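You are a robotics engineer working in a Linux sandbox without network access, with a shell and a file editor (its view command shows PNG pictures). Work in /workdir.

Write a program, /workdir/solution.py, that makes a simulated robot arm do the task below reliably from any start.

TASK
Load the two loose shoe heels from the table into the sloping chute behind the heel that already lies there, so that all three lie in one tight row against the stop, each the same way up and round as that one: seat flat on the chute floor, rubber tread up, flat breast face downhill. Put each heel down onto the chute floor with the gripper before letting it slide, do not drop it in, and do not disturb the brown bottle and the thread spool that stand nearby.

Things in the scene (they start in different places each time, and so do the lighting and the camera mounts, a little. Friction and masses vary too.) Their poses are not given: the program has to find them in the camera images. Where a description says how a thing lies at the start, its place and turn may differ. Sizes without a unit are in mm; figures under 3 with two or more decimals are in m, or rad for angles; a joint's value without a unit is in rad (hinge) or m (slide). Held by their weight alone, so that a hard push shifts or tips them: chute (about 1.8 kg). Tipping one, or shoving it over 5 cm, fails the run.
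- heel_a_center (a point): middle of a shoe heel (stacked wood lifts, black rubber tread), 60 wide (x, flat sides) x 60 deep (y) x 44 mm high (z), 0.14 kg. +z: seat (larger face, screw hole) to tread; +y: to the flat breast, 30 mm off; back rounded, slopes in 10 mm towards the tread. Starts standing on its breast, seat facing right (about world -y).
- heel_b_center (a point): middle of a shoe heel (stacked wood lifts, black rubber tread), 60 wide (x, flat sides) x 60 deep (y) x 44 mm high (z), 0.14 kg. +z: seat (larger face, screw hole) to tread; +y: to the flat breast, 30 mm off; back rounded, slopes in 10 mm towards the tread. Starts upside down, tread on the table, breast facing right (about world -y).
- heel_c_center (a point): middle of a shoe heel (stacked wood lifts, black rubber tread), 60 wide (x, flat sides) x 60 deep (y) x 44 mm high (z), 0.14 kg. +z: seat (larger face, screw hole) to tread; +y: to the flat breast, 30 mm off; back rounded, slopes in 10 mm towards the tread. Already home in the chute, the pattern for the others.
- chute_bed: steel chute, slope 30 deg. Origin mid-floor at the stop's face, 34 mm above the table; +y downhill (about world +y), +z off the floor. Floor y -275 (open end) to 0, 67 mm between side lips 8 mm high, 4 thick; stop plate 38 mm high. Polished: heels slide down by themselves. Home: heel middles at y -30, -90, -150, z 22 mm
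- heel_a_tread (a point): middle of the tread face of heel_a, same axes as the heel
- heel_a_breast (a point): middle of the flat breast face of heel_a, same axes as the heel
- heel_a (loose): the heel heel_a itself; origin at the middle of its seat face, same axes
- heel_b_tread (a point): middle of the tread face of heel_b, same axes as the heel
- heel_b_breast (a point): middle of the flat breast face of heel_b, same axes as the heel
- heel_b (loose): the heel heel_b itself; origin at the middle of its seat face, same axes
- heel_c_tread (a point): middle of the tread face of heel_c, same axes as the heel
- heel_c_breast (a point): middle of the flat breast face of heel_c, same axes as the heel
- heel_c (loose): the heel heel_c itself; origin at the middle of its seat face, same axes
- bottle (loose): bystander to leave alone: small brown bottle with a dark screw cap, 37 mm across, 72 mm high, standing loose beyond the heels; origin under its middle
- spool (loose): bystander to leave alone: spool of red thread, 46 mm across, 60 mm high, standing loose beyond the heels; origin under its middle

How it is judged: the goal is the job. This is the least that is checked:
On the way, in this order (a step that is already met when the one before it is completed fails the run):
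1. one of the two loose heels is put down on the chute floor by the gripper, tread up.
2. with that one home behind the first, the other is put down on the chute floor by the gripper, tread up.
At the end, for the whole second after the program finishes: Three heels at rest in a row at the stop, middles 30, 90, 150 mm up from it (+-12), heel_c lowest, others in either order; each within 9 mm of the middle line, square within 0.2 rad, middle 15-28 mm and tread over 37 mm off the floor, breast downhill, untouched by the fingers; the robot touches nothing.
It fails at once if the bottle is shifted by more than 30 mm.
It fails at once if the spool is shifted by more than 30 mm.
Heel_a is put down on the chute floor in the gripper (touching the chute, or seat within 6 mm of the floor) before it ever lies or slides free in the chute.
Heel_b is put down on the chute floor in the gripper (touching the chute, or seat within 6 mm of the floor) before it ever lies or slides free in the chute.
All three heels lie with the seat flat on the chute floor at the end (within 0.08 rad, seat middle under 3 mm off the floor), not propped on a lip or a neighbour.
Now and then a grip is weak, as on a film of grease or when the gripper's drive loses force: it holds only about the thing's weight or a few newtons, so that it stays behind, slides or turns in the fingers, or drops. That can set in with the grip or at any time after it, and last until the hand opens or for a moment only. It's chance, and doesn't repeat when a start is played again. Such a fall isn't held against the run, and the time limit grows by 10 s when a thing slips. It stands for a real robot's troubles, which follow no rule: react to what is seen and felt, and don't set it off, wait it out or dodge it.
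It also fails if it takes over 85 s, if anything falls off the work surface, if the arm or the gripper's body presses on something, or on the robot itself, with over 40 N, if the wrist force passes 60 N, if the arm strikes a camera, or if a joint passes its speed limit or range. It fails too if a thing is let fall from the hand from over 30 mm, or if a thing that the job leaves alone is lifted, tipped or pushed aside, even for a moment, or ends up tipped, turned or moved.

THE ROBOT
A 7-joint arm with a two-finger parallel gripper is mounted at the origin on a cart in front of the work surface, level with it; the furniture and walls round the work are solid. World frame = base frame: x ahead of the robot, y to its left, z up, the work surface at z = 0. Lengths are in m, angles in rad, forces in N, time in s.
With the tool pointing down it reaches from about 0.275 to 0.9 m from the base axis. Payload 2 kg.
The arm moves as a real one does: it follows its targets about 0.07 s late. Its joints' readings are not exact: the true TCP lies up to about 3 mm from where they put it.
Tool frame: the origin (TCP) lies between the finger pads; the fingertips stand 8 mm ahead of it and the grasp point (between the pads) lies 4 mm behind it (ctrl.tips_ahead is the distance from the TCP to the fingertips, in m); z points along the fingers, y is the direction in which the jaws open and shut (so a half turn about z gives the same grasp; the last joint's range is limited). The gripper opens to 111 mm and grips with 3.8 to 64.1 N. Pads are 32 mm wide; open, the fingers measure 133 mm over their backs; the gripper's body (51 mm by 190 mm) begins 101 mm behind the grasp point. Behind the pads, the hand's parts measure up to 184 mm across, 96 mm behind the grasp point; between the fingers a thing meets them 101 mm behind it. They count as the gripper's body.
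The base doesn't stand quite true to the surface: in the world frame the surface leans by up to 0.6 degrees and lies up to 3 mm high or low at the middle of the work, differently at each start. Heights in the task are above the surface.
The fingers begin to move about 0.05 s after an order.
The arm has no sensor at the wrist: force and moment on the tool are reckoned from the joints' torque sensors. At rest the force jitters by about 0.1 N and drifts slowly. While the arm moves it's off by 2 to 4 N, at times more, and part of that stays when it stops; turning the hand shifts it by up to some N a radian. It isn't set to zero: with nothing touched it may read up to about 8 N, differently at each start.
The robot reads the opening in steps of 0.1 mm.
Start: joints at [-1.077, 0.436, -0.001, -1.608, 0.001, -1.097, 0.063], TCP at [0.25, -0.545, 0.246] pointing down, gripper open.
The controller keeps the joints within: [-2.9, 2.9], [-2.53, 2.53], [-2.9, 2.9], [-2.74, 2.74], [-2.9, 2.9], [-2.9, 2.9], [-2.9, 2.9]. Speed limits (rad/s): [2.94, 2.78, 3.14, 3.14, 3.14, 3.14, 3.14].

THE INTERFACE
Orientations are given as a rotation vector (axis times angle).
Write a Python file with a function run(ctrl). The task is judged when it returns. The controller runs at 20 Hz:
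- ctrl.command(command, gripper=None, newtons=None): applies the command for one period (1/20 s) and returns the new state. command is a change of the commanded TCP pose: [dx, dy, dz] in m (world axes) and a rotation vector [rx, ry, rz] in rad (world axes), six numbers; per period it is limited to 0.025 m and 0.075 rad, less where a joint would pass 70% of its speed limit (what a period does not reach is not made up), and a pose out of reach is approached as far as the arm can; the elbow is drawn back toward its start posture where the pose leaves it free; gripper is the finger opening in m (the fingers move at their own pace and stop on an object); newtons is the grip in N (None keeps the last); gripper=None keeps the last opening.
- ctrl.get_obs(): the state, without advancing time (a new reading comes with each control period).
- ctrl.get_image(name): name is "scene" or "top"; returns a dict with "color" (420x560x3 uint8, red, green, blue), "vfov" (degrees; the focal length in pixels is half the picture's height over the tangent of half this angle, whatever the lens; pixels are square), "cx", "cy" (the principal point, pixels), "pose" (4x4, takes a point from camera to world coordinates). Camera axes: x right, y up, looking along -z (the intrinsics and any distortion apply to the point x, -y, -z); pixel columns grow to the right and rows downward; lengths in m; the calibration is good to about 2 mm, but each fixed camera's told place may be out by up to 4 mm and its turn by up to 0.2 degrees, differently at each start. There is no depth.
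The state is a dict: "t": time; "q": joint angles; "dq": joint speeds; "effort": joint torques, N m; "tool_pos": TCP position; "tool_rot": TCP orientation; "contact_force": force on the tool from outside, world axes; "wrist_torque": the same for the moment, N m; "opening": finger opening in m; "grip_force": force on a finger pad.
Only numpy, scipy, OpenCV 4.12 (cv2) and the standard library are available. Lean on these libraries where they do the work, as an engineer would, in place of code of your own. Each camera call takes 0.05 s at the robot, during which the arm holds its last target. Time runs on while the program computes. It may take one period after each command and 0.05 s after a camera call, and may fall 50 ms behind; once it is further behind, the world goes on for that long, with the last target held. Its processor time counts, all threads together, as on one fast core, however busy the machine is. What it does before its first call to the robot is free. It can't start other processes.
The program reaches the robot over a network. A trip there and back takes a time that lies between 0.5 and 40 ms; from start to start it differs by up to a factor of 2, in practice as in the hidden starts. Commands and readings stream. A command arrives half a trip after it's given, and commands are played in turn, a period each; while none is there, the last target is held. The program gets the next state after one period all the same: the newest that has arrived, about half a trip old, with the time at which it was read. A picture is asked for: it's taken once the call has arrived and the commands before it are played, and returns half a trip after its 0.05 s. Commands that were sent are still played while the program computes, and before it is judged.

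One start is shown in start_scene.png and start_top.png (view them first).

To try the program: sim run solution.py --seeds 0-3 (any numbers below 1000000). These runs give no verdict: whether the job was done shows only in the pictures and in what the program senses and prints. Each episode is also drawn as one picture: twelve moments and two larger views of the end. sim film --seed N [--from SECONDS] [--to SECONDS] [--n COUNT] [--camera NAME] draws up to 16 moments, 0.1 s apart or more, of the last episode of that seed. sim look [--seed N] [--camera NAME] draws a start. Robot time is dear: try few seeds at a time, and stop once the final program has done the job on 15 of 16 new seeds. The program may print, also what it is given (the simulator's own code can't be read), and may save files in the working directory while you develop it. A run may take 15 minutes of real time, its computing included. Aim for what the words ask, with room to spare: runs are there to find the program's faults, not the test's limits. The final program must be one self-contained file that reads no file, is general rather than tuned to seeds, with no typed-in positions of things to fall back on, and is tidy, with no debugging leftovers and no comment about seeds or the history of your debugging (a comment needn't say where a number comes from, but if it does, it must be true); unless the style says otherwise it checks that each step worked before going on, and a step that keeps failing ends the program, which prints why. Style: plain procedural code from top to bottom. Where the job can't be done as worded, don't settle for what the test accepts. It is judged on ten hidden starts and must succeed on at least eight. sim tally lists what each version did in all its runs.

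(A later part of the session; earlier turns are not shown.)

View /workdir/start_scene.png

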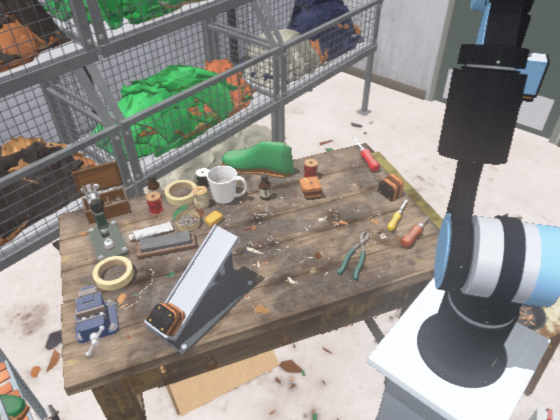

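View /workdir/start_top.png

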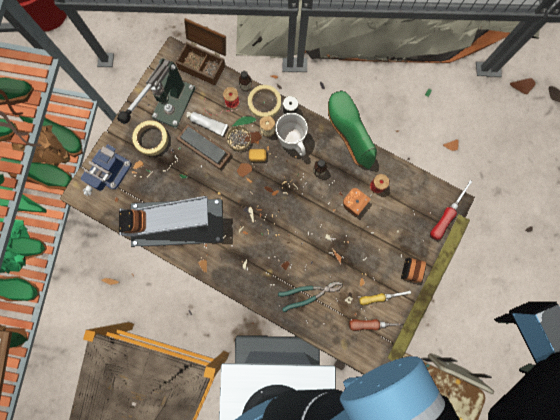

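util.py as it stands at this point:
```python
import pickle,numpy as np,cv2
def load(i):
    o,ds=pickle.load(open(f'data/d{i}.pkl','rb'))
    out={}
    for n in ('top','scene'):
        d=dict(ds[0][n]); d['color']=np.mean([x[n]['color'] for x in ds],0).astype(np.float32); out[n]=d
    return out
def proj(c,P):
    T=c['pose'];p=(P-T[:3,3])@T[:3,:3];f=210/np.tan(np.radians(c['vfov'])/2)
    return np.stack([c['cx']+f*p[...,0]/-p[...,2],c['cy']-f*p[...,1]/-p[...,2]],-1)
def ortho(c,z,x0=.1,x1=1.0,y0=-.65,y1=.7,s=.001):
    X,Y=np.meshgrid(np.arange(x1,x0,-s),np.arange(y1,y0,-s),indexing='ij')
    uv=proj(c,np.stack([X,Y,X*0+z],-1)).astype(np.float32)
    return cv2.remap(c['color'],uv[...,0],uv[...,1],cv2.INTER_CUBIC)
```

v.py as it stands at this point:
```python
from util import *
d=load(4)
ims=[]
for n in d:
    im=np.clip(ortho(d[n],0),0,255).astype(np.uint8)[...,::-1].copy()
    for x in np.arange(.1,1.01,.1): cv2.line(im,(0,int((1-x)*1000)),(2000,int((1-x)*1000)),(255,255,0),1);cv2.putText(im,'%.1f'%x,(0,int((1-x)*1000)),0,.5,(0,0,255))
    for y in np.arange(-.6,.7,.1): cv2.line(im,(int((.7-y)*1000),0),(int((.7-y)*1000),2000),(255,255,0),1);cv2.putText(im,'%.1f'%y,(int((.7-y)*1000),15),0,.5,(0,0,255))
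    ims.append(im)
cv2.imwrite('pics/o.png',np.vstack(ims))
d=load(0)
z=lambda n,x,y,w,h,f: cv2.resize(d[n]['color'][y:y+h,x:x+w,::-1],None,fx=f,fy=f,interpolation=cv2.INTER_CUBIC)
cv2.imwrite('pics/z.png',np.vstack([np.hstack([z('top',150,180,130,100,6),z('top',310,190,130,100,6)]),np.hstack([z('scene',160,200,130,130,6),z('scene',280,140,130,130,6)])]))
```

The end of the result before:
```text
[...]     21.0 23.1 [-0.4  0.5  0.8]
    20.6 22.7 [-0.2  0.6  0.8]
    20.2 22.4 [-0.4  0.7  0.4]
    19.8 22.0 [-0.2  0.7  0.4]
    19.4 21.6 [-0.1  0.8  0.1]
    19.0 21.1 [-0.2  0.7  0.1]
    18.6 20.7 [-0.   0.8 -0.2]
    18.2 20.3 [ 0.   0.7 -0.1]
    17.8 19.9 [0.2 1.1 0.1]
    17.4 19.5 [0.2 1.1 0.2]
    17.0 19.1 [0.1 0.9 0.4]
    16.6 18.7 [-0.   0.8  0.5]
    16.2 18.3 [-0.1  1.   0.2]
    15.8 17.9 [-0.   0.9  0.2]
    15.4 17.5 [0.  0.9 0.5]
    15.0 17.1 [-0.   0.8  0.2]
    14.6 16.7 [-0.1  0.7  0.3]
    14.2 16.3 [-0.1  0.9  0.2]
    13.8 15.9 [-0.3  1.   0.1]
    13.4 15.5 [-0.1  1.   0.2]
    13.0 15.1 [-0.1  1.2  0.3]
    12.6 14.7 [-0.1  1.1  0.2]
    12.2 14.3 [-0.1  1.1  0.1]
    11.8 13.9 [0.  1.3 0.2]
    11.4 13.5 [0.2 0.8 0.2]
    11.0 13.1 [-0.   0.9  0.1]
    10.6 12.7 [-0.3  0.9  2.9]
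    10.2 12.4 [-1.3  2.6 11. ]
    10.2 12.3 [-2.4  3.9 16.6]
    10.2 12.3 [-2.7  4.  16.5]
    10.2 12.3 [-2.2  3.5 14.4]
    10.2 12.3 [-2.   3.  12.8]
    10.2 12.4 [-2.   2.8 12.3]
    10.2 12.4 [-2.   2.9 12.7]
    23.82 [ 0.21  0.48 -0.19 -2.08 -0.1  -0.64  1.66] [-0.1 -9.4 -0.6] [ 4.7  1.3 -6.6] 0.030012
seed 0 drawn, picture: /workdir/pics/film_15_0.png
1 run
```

```bash
cd /workdir; cat > v.py <<'E'
from util import *
log,ims=pickle.load(open('data/ex.pkl','rb'))
for cam in ('top','scene'):
    out=[]
    for o,d in ims:
        u,v=proj(d[cam],o['tool_pos']); M=np.array([[3,0,270-3*u],[0,3,(250 if cam=='top' else 380)-3*v]])
        im=cv2.warpAffine(d[cam]['color'][...,::-1],M,(540,500),flags=cv2.INTER_CUBIC)
        cv2.circle(im,(270,250 if cam=='top' else 380),2,(0,0,255),-1); out.append(im)
    out=[out[i] for i in (0,1,2,3,4,5,6,7,9)]
    cv2.imwrite(f'pics/e_{cam}.png',np.vstack([np.hstack(out[r*3:r*3+3]) for r in range(3)]))
E
python3 v.py
cat > kin.py <<'E'
import pickle,numpy as np
from scipy.spatial.transform import Rotation as R
from scipy.optimize import least_squares
log,ims=pickle.load(open('data/ex.pkl','rb'))
Q=np.array([l[0]['q'] for l in log]);P=np.array([l[0]['tool_pos'] for l in log]);RR=R.from_rotvec([l[0]['tool_rot'] for l in log])
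import itertools
best=[]
for s in itertools.product((1,-1),repeat=7):
    r=R.identity(len(Q));Rs=[]
    for i,a in enumerate('zyzyzyz'):
        r=r*R.from_euler(a,s[i]*Q[:,i]);Rs.append(r)
    t=r.inv()*RR; e=(t*t.mean().inv()).magnitude().mean(); best.append((e,s,t.mean().as_rotvec(),Rs))
best.sort(key=lambda b:b[0])
for b in best[:4]: print(b[:3])
for b in best[:2]:
  Rs=b[3]
  A=np.concatenate([np.tile(np.eye(3),(len(Q),1,1))[:,:,2:]]+[Rs[i].as_matrix()[:,:,[0,2] if i<6 else [0,1,2]] for i in (1,3,5,6)][:3]+[Rs[0].as_matrix()[:,:,:2],Rs[2].as_matrix()[:,:,:2],Rs[4].as_matrix()[:,:,:2],Rs[6].as_matrix()[:,:,:2]],2).reshape(len(Q)*3,-1)
  x=np.linalg.lstsq(A,P.ravel(),rcond=None)[0];print(b[1],np.round(x,4),np.std(A@x-P.ravel()))
E
python3 kin.py
```

View /workdir/pics/e_top.png

View /workdir/pics/e_scene.png

View /workdir/pics/film_15_0.png

```text
(np.float64(4.1764832231310194e-16), (1, 1, 1, -1, 1, -1, 1), array([ 9.52335734e-18, -0.00000000e+00,  3.14159265e+00]))
(np.float64(0.4488865671978046), (-1, -1, -1, 1, -1, 1, -1), array([ 5.69495881e-02,  2.22108375e-16, -6.03991580e-02]))
(np.float64(0.5170452105280815), (1, 1, -1, -1, 1, -1, 1), array([ 0.00916163, -0.23408428,  3.02217437]))
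(np.float64(0.5383559852044628), (1, 1, 1, 1, -1, -1, -1), array([ 2.60864038,  0.06548102, -0.1307659 ]))
(1, 1, 1, -1, 1, -1, 1) [ 0.3076 -0.      0.5282 -0.      0.4222 -0.      0.3473  0.      0.09
 -0.     -0.078   0.     -0.05    0.      0.    ] 9.471349969115791e-16
(-1, -1, -1, 1, -1, 1, -1) [ 0.2872  0.0085  0.2439 -0.3487  0.0909 -0.2532  0.1832  0.2417 -0.1033
 -0.3414 -0.0444  0.4213  0.1079  0.0624 -0.4328] 0.1170432677961138
```

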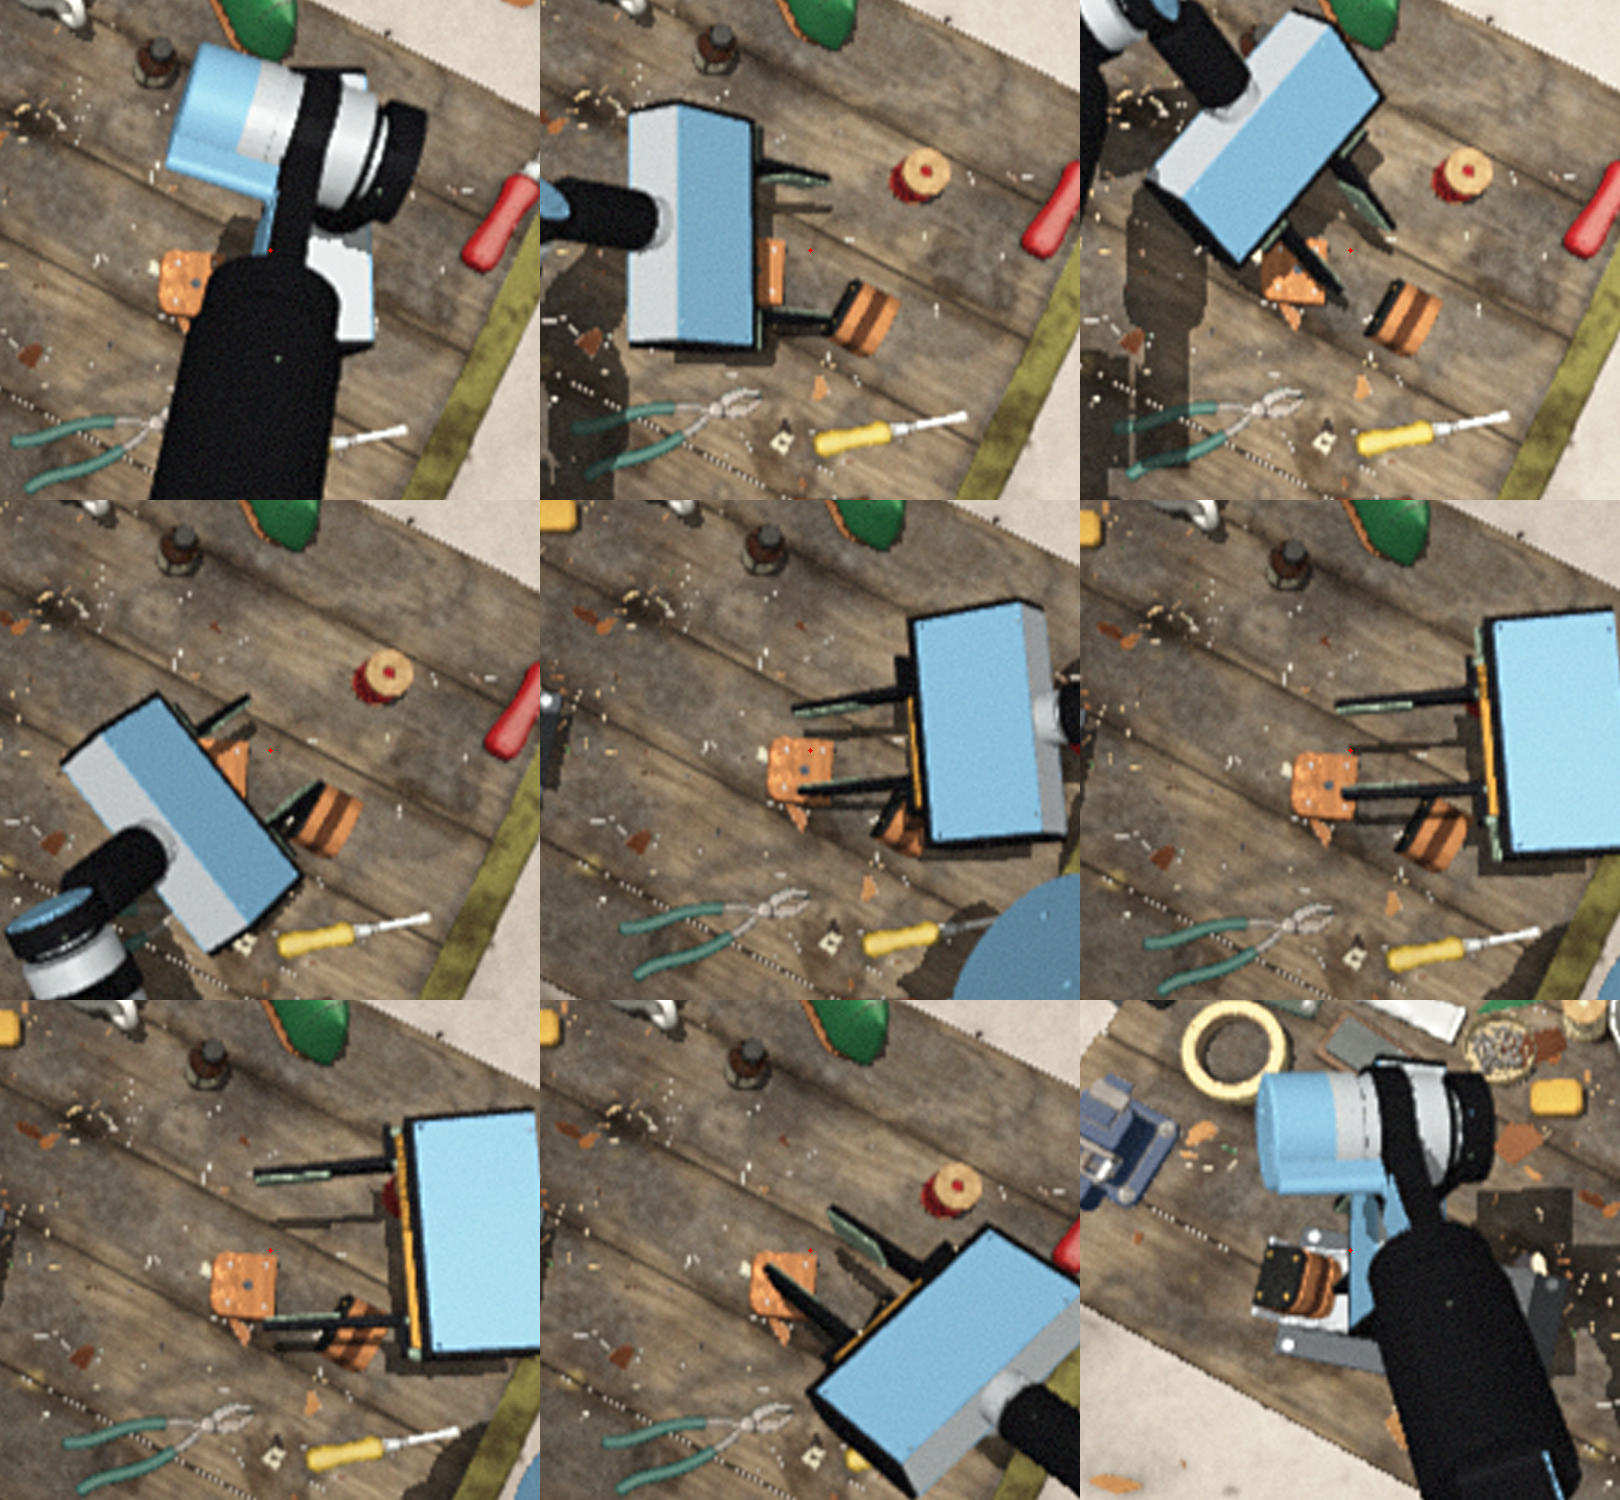

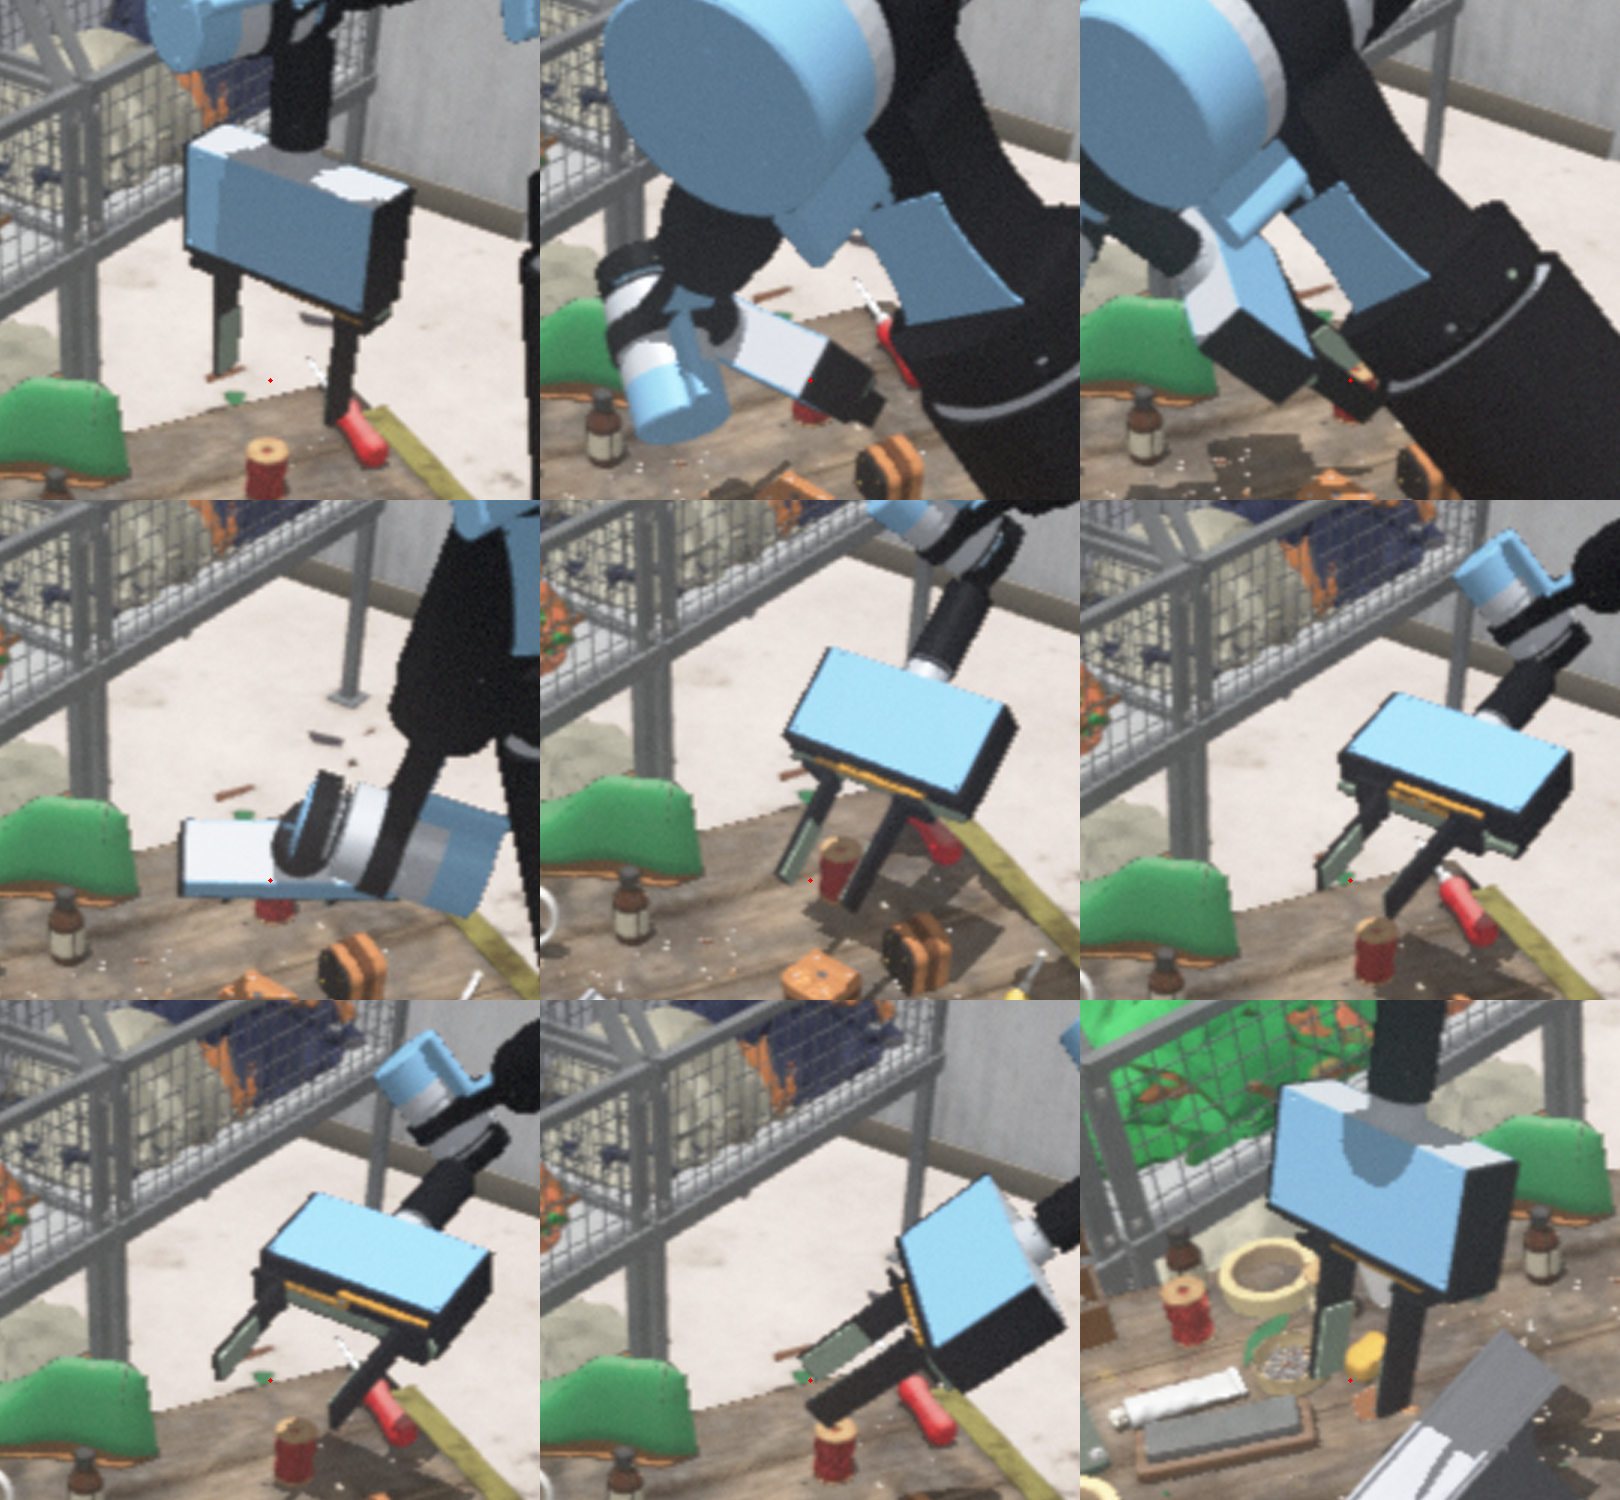

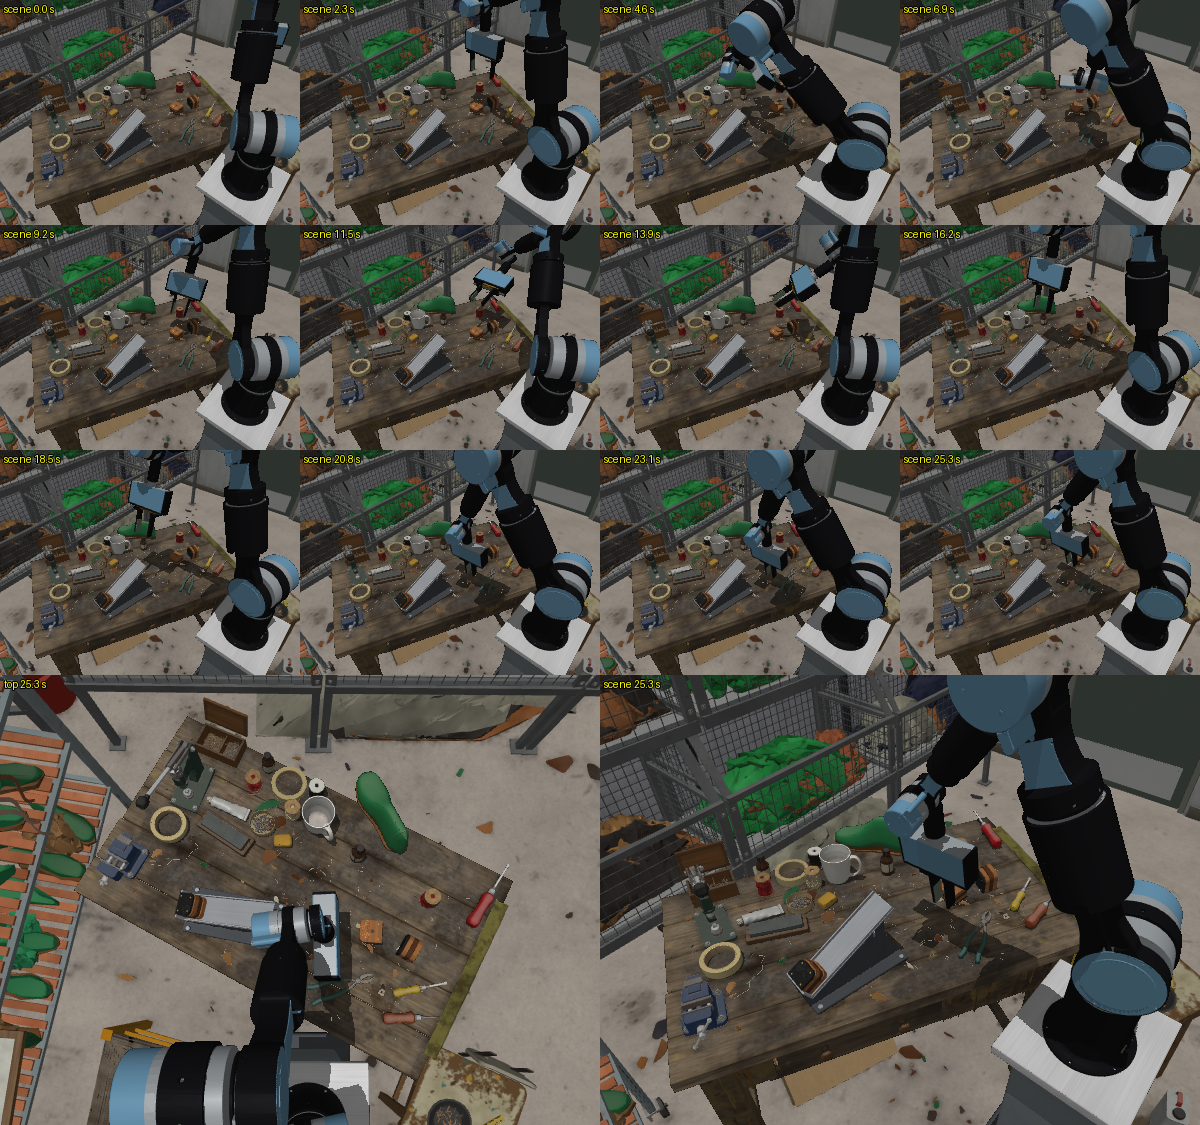

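```bash
cd /workdir; cat > v.py <<'E'
from util import *
rows=[]
for i in (0,6,7,11):
    d=load(i);r=[]
    for n,b in (('top',(130,130,460,300)),('scene',(140,130,470,300))):
        im=d[n]['color']
        t=ortho(d[n],0,.38,.65,-.35,.05,.005).reshape(-1,3); m=np.median(t,0); print(i,n,m, np.percentile(im,.5))
        c=im[b[1]:b[3],b[0]:b[2]]/m
        L=np.log(c+.05)
        f=(L[...,0]-L[...,2])*.5+(L[...,0]-L[...,1])*1
        r.append(cv2.applyColorMap(np.clip((f+.3)*200,0,255).astype(np.uint8),cv2.COLORMAP_TURBO))
    rows.append(np.hstack(r))
cv2.imwrite('pics/z.png',cv2.resize(np.vstack(rows),None,fx=2.5,fy=2.5,interpolation=cv2.INTER_NEAREST))
E
python3 v.py
cat > kin2.py <<'E'
import pickle,numpy as np
from scipy.spatial.transform import Rotation as R
log,ims=pickle.load(open('data/ex.pkl','rb'))
AX=np.array([[0,0,1],[0,1,0],[0,0,1],[0,-1,0],[0,0,1],[0,-1,0],[0,0,1.]])
OF=np.array([[0,0,0],[0,.09,.3076],[0,0,0],[0,-.078,.5282],[0,0,0],[0,-.05,.4222],[0,0,0]])
def fk(q):
    r=np.eye(3);p=np.zeros(3);P=[];A=[]
    for i in range(7):
        p=p+r@OF[i];P.append(p);A.append(r@AX[i]);r=r@R.from_rotvec(AX[i]*q[i]).as_matrix()
    p=p+r[:,2]*.3473
    return p,r@np.diag([-1,-1,1]),np.vstack([np.cross(A,p-np.array(P)).T,np.array(A).T])
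q0=log[0][0]['q']
print(fk(log[50][0]['q'])[0]-log[50][0]['tool_pos'])
for k in range(0,400,6):
    q=log[k][0]['q'];p,r,J=fk(q);n=np.linalg.svd(J)[2][-1];n*=np.sign(n[2])
    print(k,np.round(q,2),round(n@(q0-q),3),round(n@(log[k+1][0]['q']-q),4),np.round(np.abs(log[k][0]['dq']).max(),2),np.round((log[k][0]['tool_pos']-log[k][1])*1e3,1),round(log[k][0]['grip_force'],1),round(log[k][0]['opening'],4))
E
python3 kin2.py
```

View /workdir/pics/z.png

```text
0 top [120.022675 104.760544  85.44574 ] 9.333333
0 scene [148.30484 132.74332 115.88965] 29.0
6 top [113.07596   98.44989   82.523445] 8.0
6 scene [149.83191 131.61435 116.64396] 17.666666
7 top [111.10544   96.837845  78.41717 ] 3.0
7 scene [158.30478 139.806   121.24404] 15.666667
11 top [111.86061  96.69098  79.60573] 9.333333
11 scene [124.09655  108.89171   94.477844] 18.0
[ 6.39891706e-06  6.98306162e-05 -2.22425328e-05]
0 [-1.08  0.44 -0.   -1.61  0.   -1.1   0.06] 0.0 0.0004 0.0 [-0.5 -0.7 -0. ] 0.0 0.1111
6 [-1.04  0.42 -0.01 -1.64  0.   -1.09  0.13] -0.002 -0.0001 0.44 [ -9.3 -12.   -0.6] 0.0 0.1111
12 [-0.9   0.37 -0.02 -1.71  0.01 -1.06  0.32] 0.006 -0.0005 0.86 [-14.2 -19.3   0.1] 0.0 0.1111
18 [-0.71  0.32 -0.02 -1.78  0.01 -1.04  0.62] 0.029 -0.0013 1.09 [-16.1 -21.6   0.8] 0.0 0.1111
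24 [-0.52  0.3   0.   -1.8  -0.   -1.04  0.94] 0.05 -0.0016 0.98 [-13.  -17.6   0.9] 0.0 0.1111
30 [-0.38  0.31  0.02 -1.79 -0.01 -1.04  1.18] 0.055 -0.002 0.57 [-7.2 -8.7  1.4] 0.0 0.1111
36 [-0.32  0.32  0.02 -1.77 -0.01 -1.05  1.27] 0.054 -0.0005 0.04 [0.4 1.5 0.9] 0.0 0.1111
42 [-0.32  0.33  0.01 -1.76 -0.01 -1.05  1.27] 0.058 -0.0006 0.01 [-0.3 -1.5  1.2] 0.0 0.1111
48 [-0.23  0.33 -0.02 -1.82 -0.12 -0.97  1.4 ] 0.046 -0.0018 0.94 [-0.1 -4.   8.1] 0.0 0.1111
54 [ 0.06  0.39 -0.16 -1.96 -0.47 -0.82  1.81] -0.041 -0.0046 1.66 [ 0.6 -1.4 12.1] 0.0 0.1111
60 [ 0.34  0.56 -0.33 -2.04 -0.78 -0.77  2.24] -0.169 -0.003 1.0 [0.9 2.1 6. ] 0.0 0.1111
66 [ 0.42  0.66 -0.39 -2.05 -0.86 -0.76  2.38] -0.207 0.0012 0.02 [ 0.4  2.  -1.8] 0.0 0.1111
72 [ 0.42  0.65 -0.4  -2.05 -0.85 -0.76  2.38] -0.206 -0.003 0.11 [-0.2 -1.5  1.7] 0.0 0.1065
78 [ 0.38  0.68 -0.36 -1.95 -0.72 -0.89  2.37] -0.252 -0.0009 0.69 [0.2 0.2 1.9] 0.0 0.0604
84 [ 0.29  0.75 -0.32 -1.76 -0.53 -1.12  2.39] -0.308 0.0004 0.72 [ 1.  -0.3  1.2] 0.0 0.06
90 [ 0.22  0.81 -0.3  -1.62 -0.42 -1.27  2.44] -0.339 0.002 0.25 [ 0.7 -2.   0.3] 0.0 0.06
96 [ 0.21  0.81 -0.29 -1.61 -0.41 -1.29  2.45] -0.345 0.0019 0.02 [0.1 0.1 0.3] 0.0 0.06
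102 [ 0.21  0.8  -0.28 -1.63 -0.43 -1.27  2.45] -0.348 0.0017 0.22 [-0.3 -1.7  0.2] 0.0 0.0838
108 [ 0.26  0.76 -0.29 -1.73 -0.52 -1.15  2.41] -0.325 0.0001 0.56 [ 0.4  0.1 -0.1] 0.0 0.085
114 [ 0.35  0.69 -0.33 -1.92 -0.69 -0.94  2.38] -0.266 -0.0011 0.84 [0.6 0.7 0.2] 0.0 0.085
120 [ 0.45  0.63 -0.43 -2.13 -0.98 -0.66  2.41] -0.125 -0.0007 1.26 [0.9 1.4 0.6] 0.0 0.085
126 [ 0.54  0.62 -0.64 -2.29 -1.52 -0.37  2.67] 1.343 -0.0019 2.19 [0.2 1.4 2. ] 0.0 0.085
132 [ 0.25  0.46 -0.4  -2.4  -2.04 -0.47  2.88] 2.366 0.0843 1.54 [ 1.7  5.6 -0. ] 0.0 0.085
138 [ 0.02  0.4  -0.19 -2.46 -2.15 -0.54  2.86] 1.944 0.0128 0.21 [-0.6 -3.3  2.6] 0.0 0.085
144 [-0.01  0.39 -0.14 -2.47 -2.13 -0.57  2.84] 1.772 0.011 0.11 [ 1.1 -0.5  1.2] 0.0 0.0803
150 [-0.06  0.36 -0.1  -2.45 -2.02 -0.49  2.73] 1.561 0.0134 0.77 [-0.3 -1.6  0.3] 0.0 0.06
156 [-0.08  0.32 -0.1  -2.37 -1.55 -0.33  2.3 ] 0.586 -0.0031 2.18 [-0.1 -3.9  2. ] 0.0 0.06
162 [-0.27  0.27  0.12 -2.3  -0.89 -0.37  1.7 ] -0.491 0.0014 2.19 [ 0.7 -5.4  1.1] 0.0 0.06
168 [-0.63  0.27  0.43 -2.14 -0.25 -0.59  1.13] -0.551 -0.0123 1.66 [  0.9 -11.9   4.9] 0.0 0.06
174 [-0.8   0.39  0.49 -1.94  0.08 -0.87  0.87] -0.507 -0.0121 0.92 [  0.4 -13.    3.5] 0.0 0.06
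180 [-0.89  0.53  0.5  -1.78  0.24 -1.12  0.81] -0.464 -0.0087 0.69 [  0.6 -11.8   2.4] 0.0 0.06
186 [-0.94  0.65  0.5  -1.68  0.35 -1.29  0.81] -0.422 -0.0065 0.43 [  1.  -10.1   2. ] 0.0 0.06
192 [-0.96  0.72  0.49 -1.63  0.41 -1.38  0.82] -0.383 -0.0052 0.18 [ 0.7 -9.6  1.6] 0.0 0.06
198 [-0.96  0.74  0.47 -1.61  0.43 -1.4   0.81] -0.351 -0.0044 0.06 [ 0.3 -9.9  1.5] 0.0 0.06
204 [-0.95  0.74  0.46 -1.6   0.44 -1.42  0.8 ] -0.322 -0.0054 0.33 [ 0.7 -8.  -3.8] 0.0 0.06
210 [-1.01  0.81  0.5  -1.52  0.54 -1.61  0.8 ] -0.302 -0.0016 0.74 [  0.9  -9.4 -10.9] 0.0 0.06
216 [-1.06  0.87  0.54 -1.48  0.62 -1.75  0.82] -0.287 -0.0008 0.07 [  0.3 -10.9  -0.1] 0.0 0.06
222 [-1.06  0.87  0.53 -1.48  0.63 -1.75  0.82] -0.279 -0.0004 0.0 [ 0.6 -8.9  1.9] 0.0 0.06
228 [-1.05  0.87  0.53 -1.48  0.63 -1.75  0.82] -0.273 -0.0009 0.01 [ 0.6 -9.6  1.9] 0.0 0.1089
234 [-1.05  0.86  0.52 -1.49  0.64 -1.74  0.82] -0.26 -0.0008 0.24 [ 1.6 -8.7  0.3] 0.0 0.0809
240 [-1.07  0.76  0.45 -1.6   0.71 -1.6   0.83] -0.227 -0.0001 0.64 [ 1.  -8.9  0.4] 0.0 0.06
246 [-1.09  0.59  0.36 -1.79  0.83 -1.38  0.85] -0.208 -0.0001 0.77 [  0.3 -10.2   1.2] 0.0 0.06
252 [-1.05  0.43  0.27 -1.95  0.95 -1.17  0.9 ] -0.206 -0.0023 0.61 [ -0.3 -10.6   2.4] 0.0 0.06
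258 [-1.01  0.34  0.23 -2.03  1.01 -1.05  0.93] -0.193 -0.0032 0.13 [-0.  -9.2  3.3] 0.0 0.06
264 [-1.    0.34  0.22 -2.03  1.02 -1.04  0.93] -0.174 -0.0052 0.04 [  0.3 -10.1   0.5] 0.0 0.06
270 [-0.96  0.33  0.21 -2.02  0.98 -1.05  0.96] -0.157 -0.0033 0.36 [ -2.7 -19.7  -1.9] 0.0 0.06
276 [-0.82  0.28  0.25 -1.95  0.81 -1.05  1.08] -0.144 -0.0043 0.73 [ -3.4 -25.2  -2.1] 0.0 0.06
282 [-0.62  0.26  0.31 -1.84  0.57 -1.1   1.25] -0.126 -0.0061 0.8 [ -3.  -23.9  -1. ] 0.0 0.06
288 [-0.45  0.28  0.36 -1.73  0.36 -1.18  1.37] -0.114 -0.0071 0.49 [ -1.2 -16.2   1.4] 0.0 0.06
294 [-0.36  0.31  0.36 -1.67  0.29 -1.24  1.41] -0.097 -0.006 0.09 [ 0.9 -6.   2.4] 0.0 0.06
300 [-0.34  0.31  0.33 -1.67  0.29 -1.24  1.4 ] -0.059 -0.0019 0.01 [  0.4 -11.6   2.1] 0.0 0.06
306 [-0.27  0.32  0.32 -1.69  0.3  -1.18  1.45] -0.037 -0.0066 0.46 [  0.4 -32.   10.2] 0.0 0.06
312 [-0.1   0.36  0.33 -1.73  0.3  -1.05  1.59] -0.052 -0.0063 0.55 [ -0.6 -29.9  10.6] 0.0 0.06
318 [ 0.02  0.41  0.33 -1.73  0.3  -0.96  1.68] -0.08 -0.0051 0.17 [-2.6 -8.   1.2] 0.0 0.06
324 [ 0.03  0.41  0.31 -1.73  0.3  -0.96  1.67] -0.055 -0.008 0.06 [  1.8 -11.9   1.4] 0.0 0.06
330 [ 0.01  0.4   0.28 -1.72  0.32 -1.    1.62] 0.002 -0.0041 0.37 [-0.2 11.  -6.8] 0.0 0.06
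336 [-0.12  0.34  0.23 -1.7   0.33 -1.13  1.48] 0.088 -0.0028 0.49 [ 1.5 12.6 -6.5] 0.0 0.06
342 [-0.22  0.33  0.19 -1.65  0.33 -1.24  1.37] 0.124 -0.0019 0.2 [ 1.4 -5.5  0.2] 0.0 0.06
348 [-0.22  0.33  0.18 -1.64  0.33 -1.26  1.36] 0.136 -0.0024 0.04 [ 0.3 -8.5  1.9] 0.0 0.06
354 [-0.2   0.33  0.16 -1.67  0.31 -1.22  1.36] 0.139 -0.0018 0.38 [ 7.7 -4.8 12.6] 0.0 0.0317
360 [-0.11  0.33  0.09 -1.83  0.16 -1.03  1.43] 0.114 -0.0025 0.84 [11.1 -0.3 22.3] 0.0 0.03
366 [ 0.04  0.38 -0.01 -2.02 -0.05 -0.78  1.6 ] -0.034 -0.0035 0.73 [ 7.4 -1.8 17.3] 0.0 0.03
372 [ 0.15  0.45 -0.1  -2.1  -0.17 -0.65  1.72] -0.21 -0.0013 0.08 [-1.5 -7.8  0.2] 0.0 0.03
378 [ 0.15  0.45 -0.11 -2.1  -0.16 -0.65  1.72] -0.206 -0.002 0.03 [  1.  -10.4   5.1] 0.0 0.03
384 [ 0.16  0.56 -0.12 -2.13 -0.16 -0.5   1.74] -0.513 -0.0035 0.6 [ 3.2 -9.7 17.6] 0.0 0.03
390 [ 0.16  0.6  -0.13 -2.13 -0.16 -0.46  1.74] -0.593 -0.0028 0.08 [ 1.  -9.9  2.6] 0.0 0.03
396 [ 0.17  0.6  -0.14 -2.13 -0.15 -0.46  1.73] -0.589 -0.0028 0.05 [ 1.5 -9.3  3.6] 0.0 0.03
```

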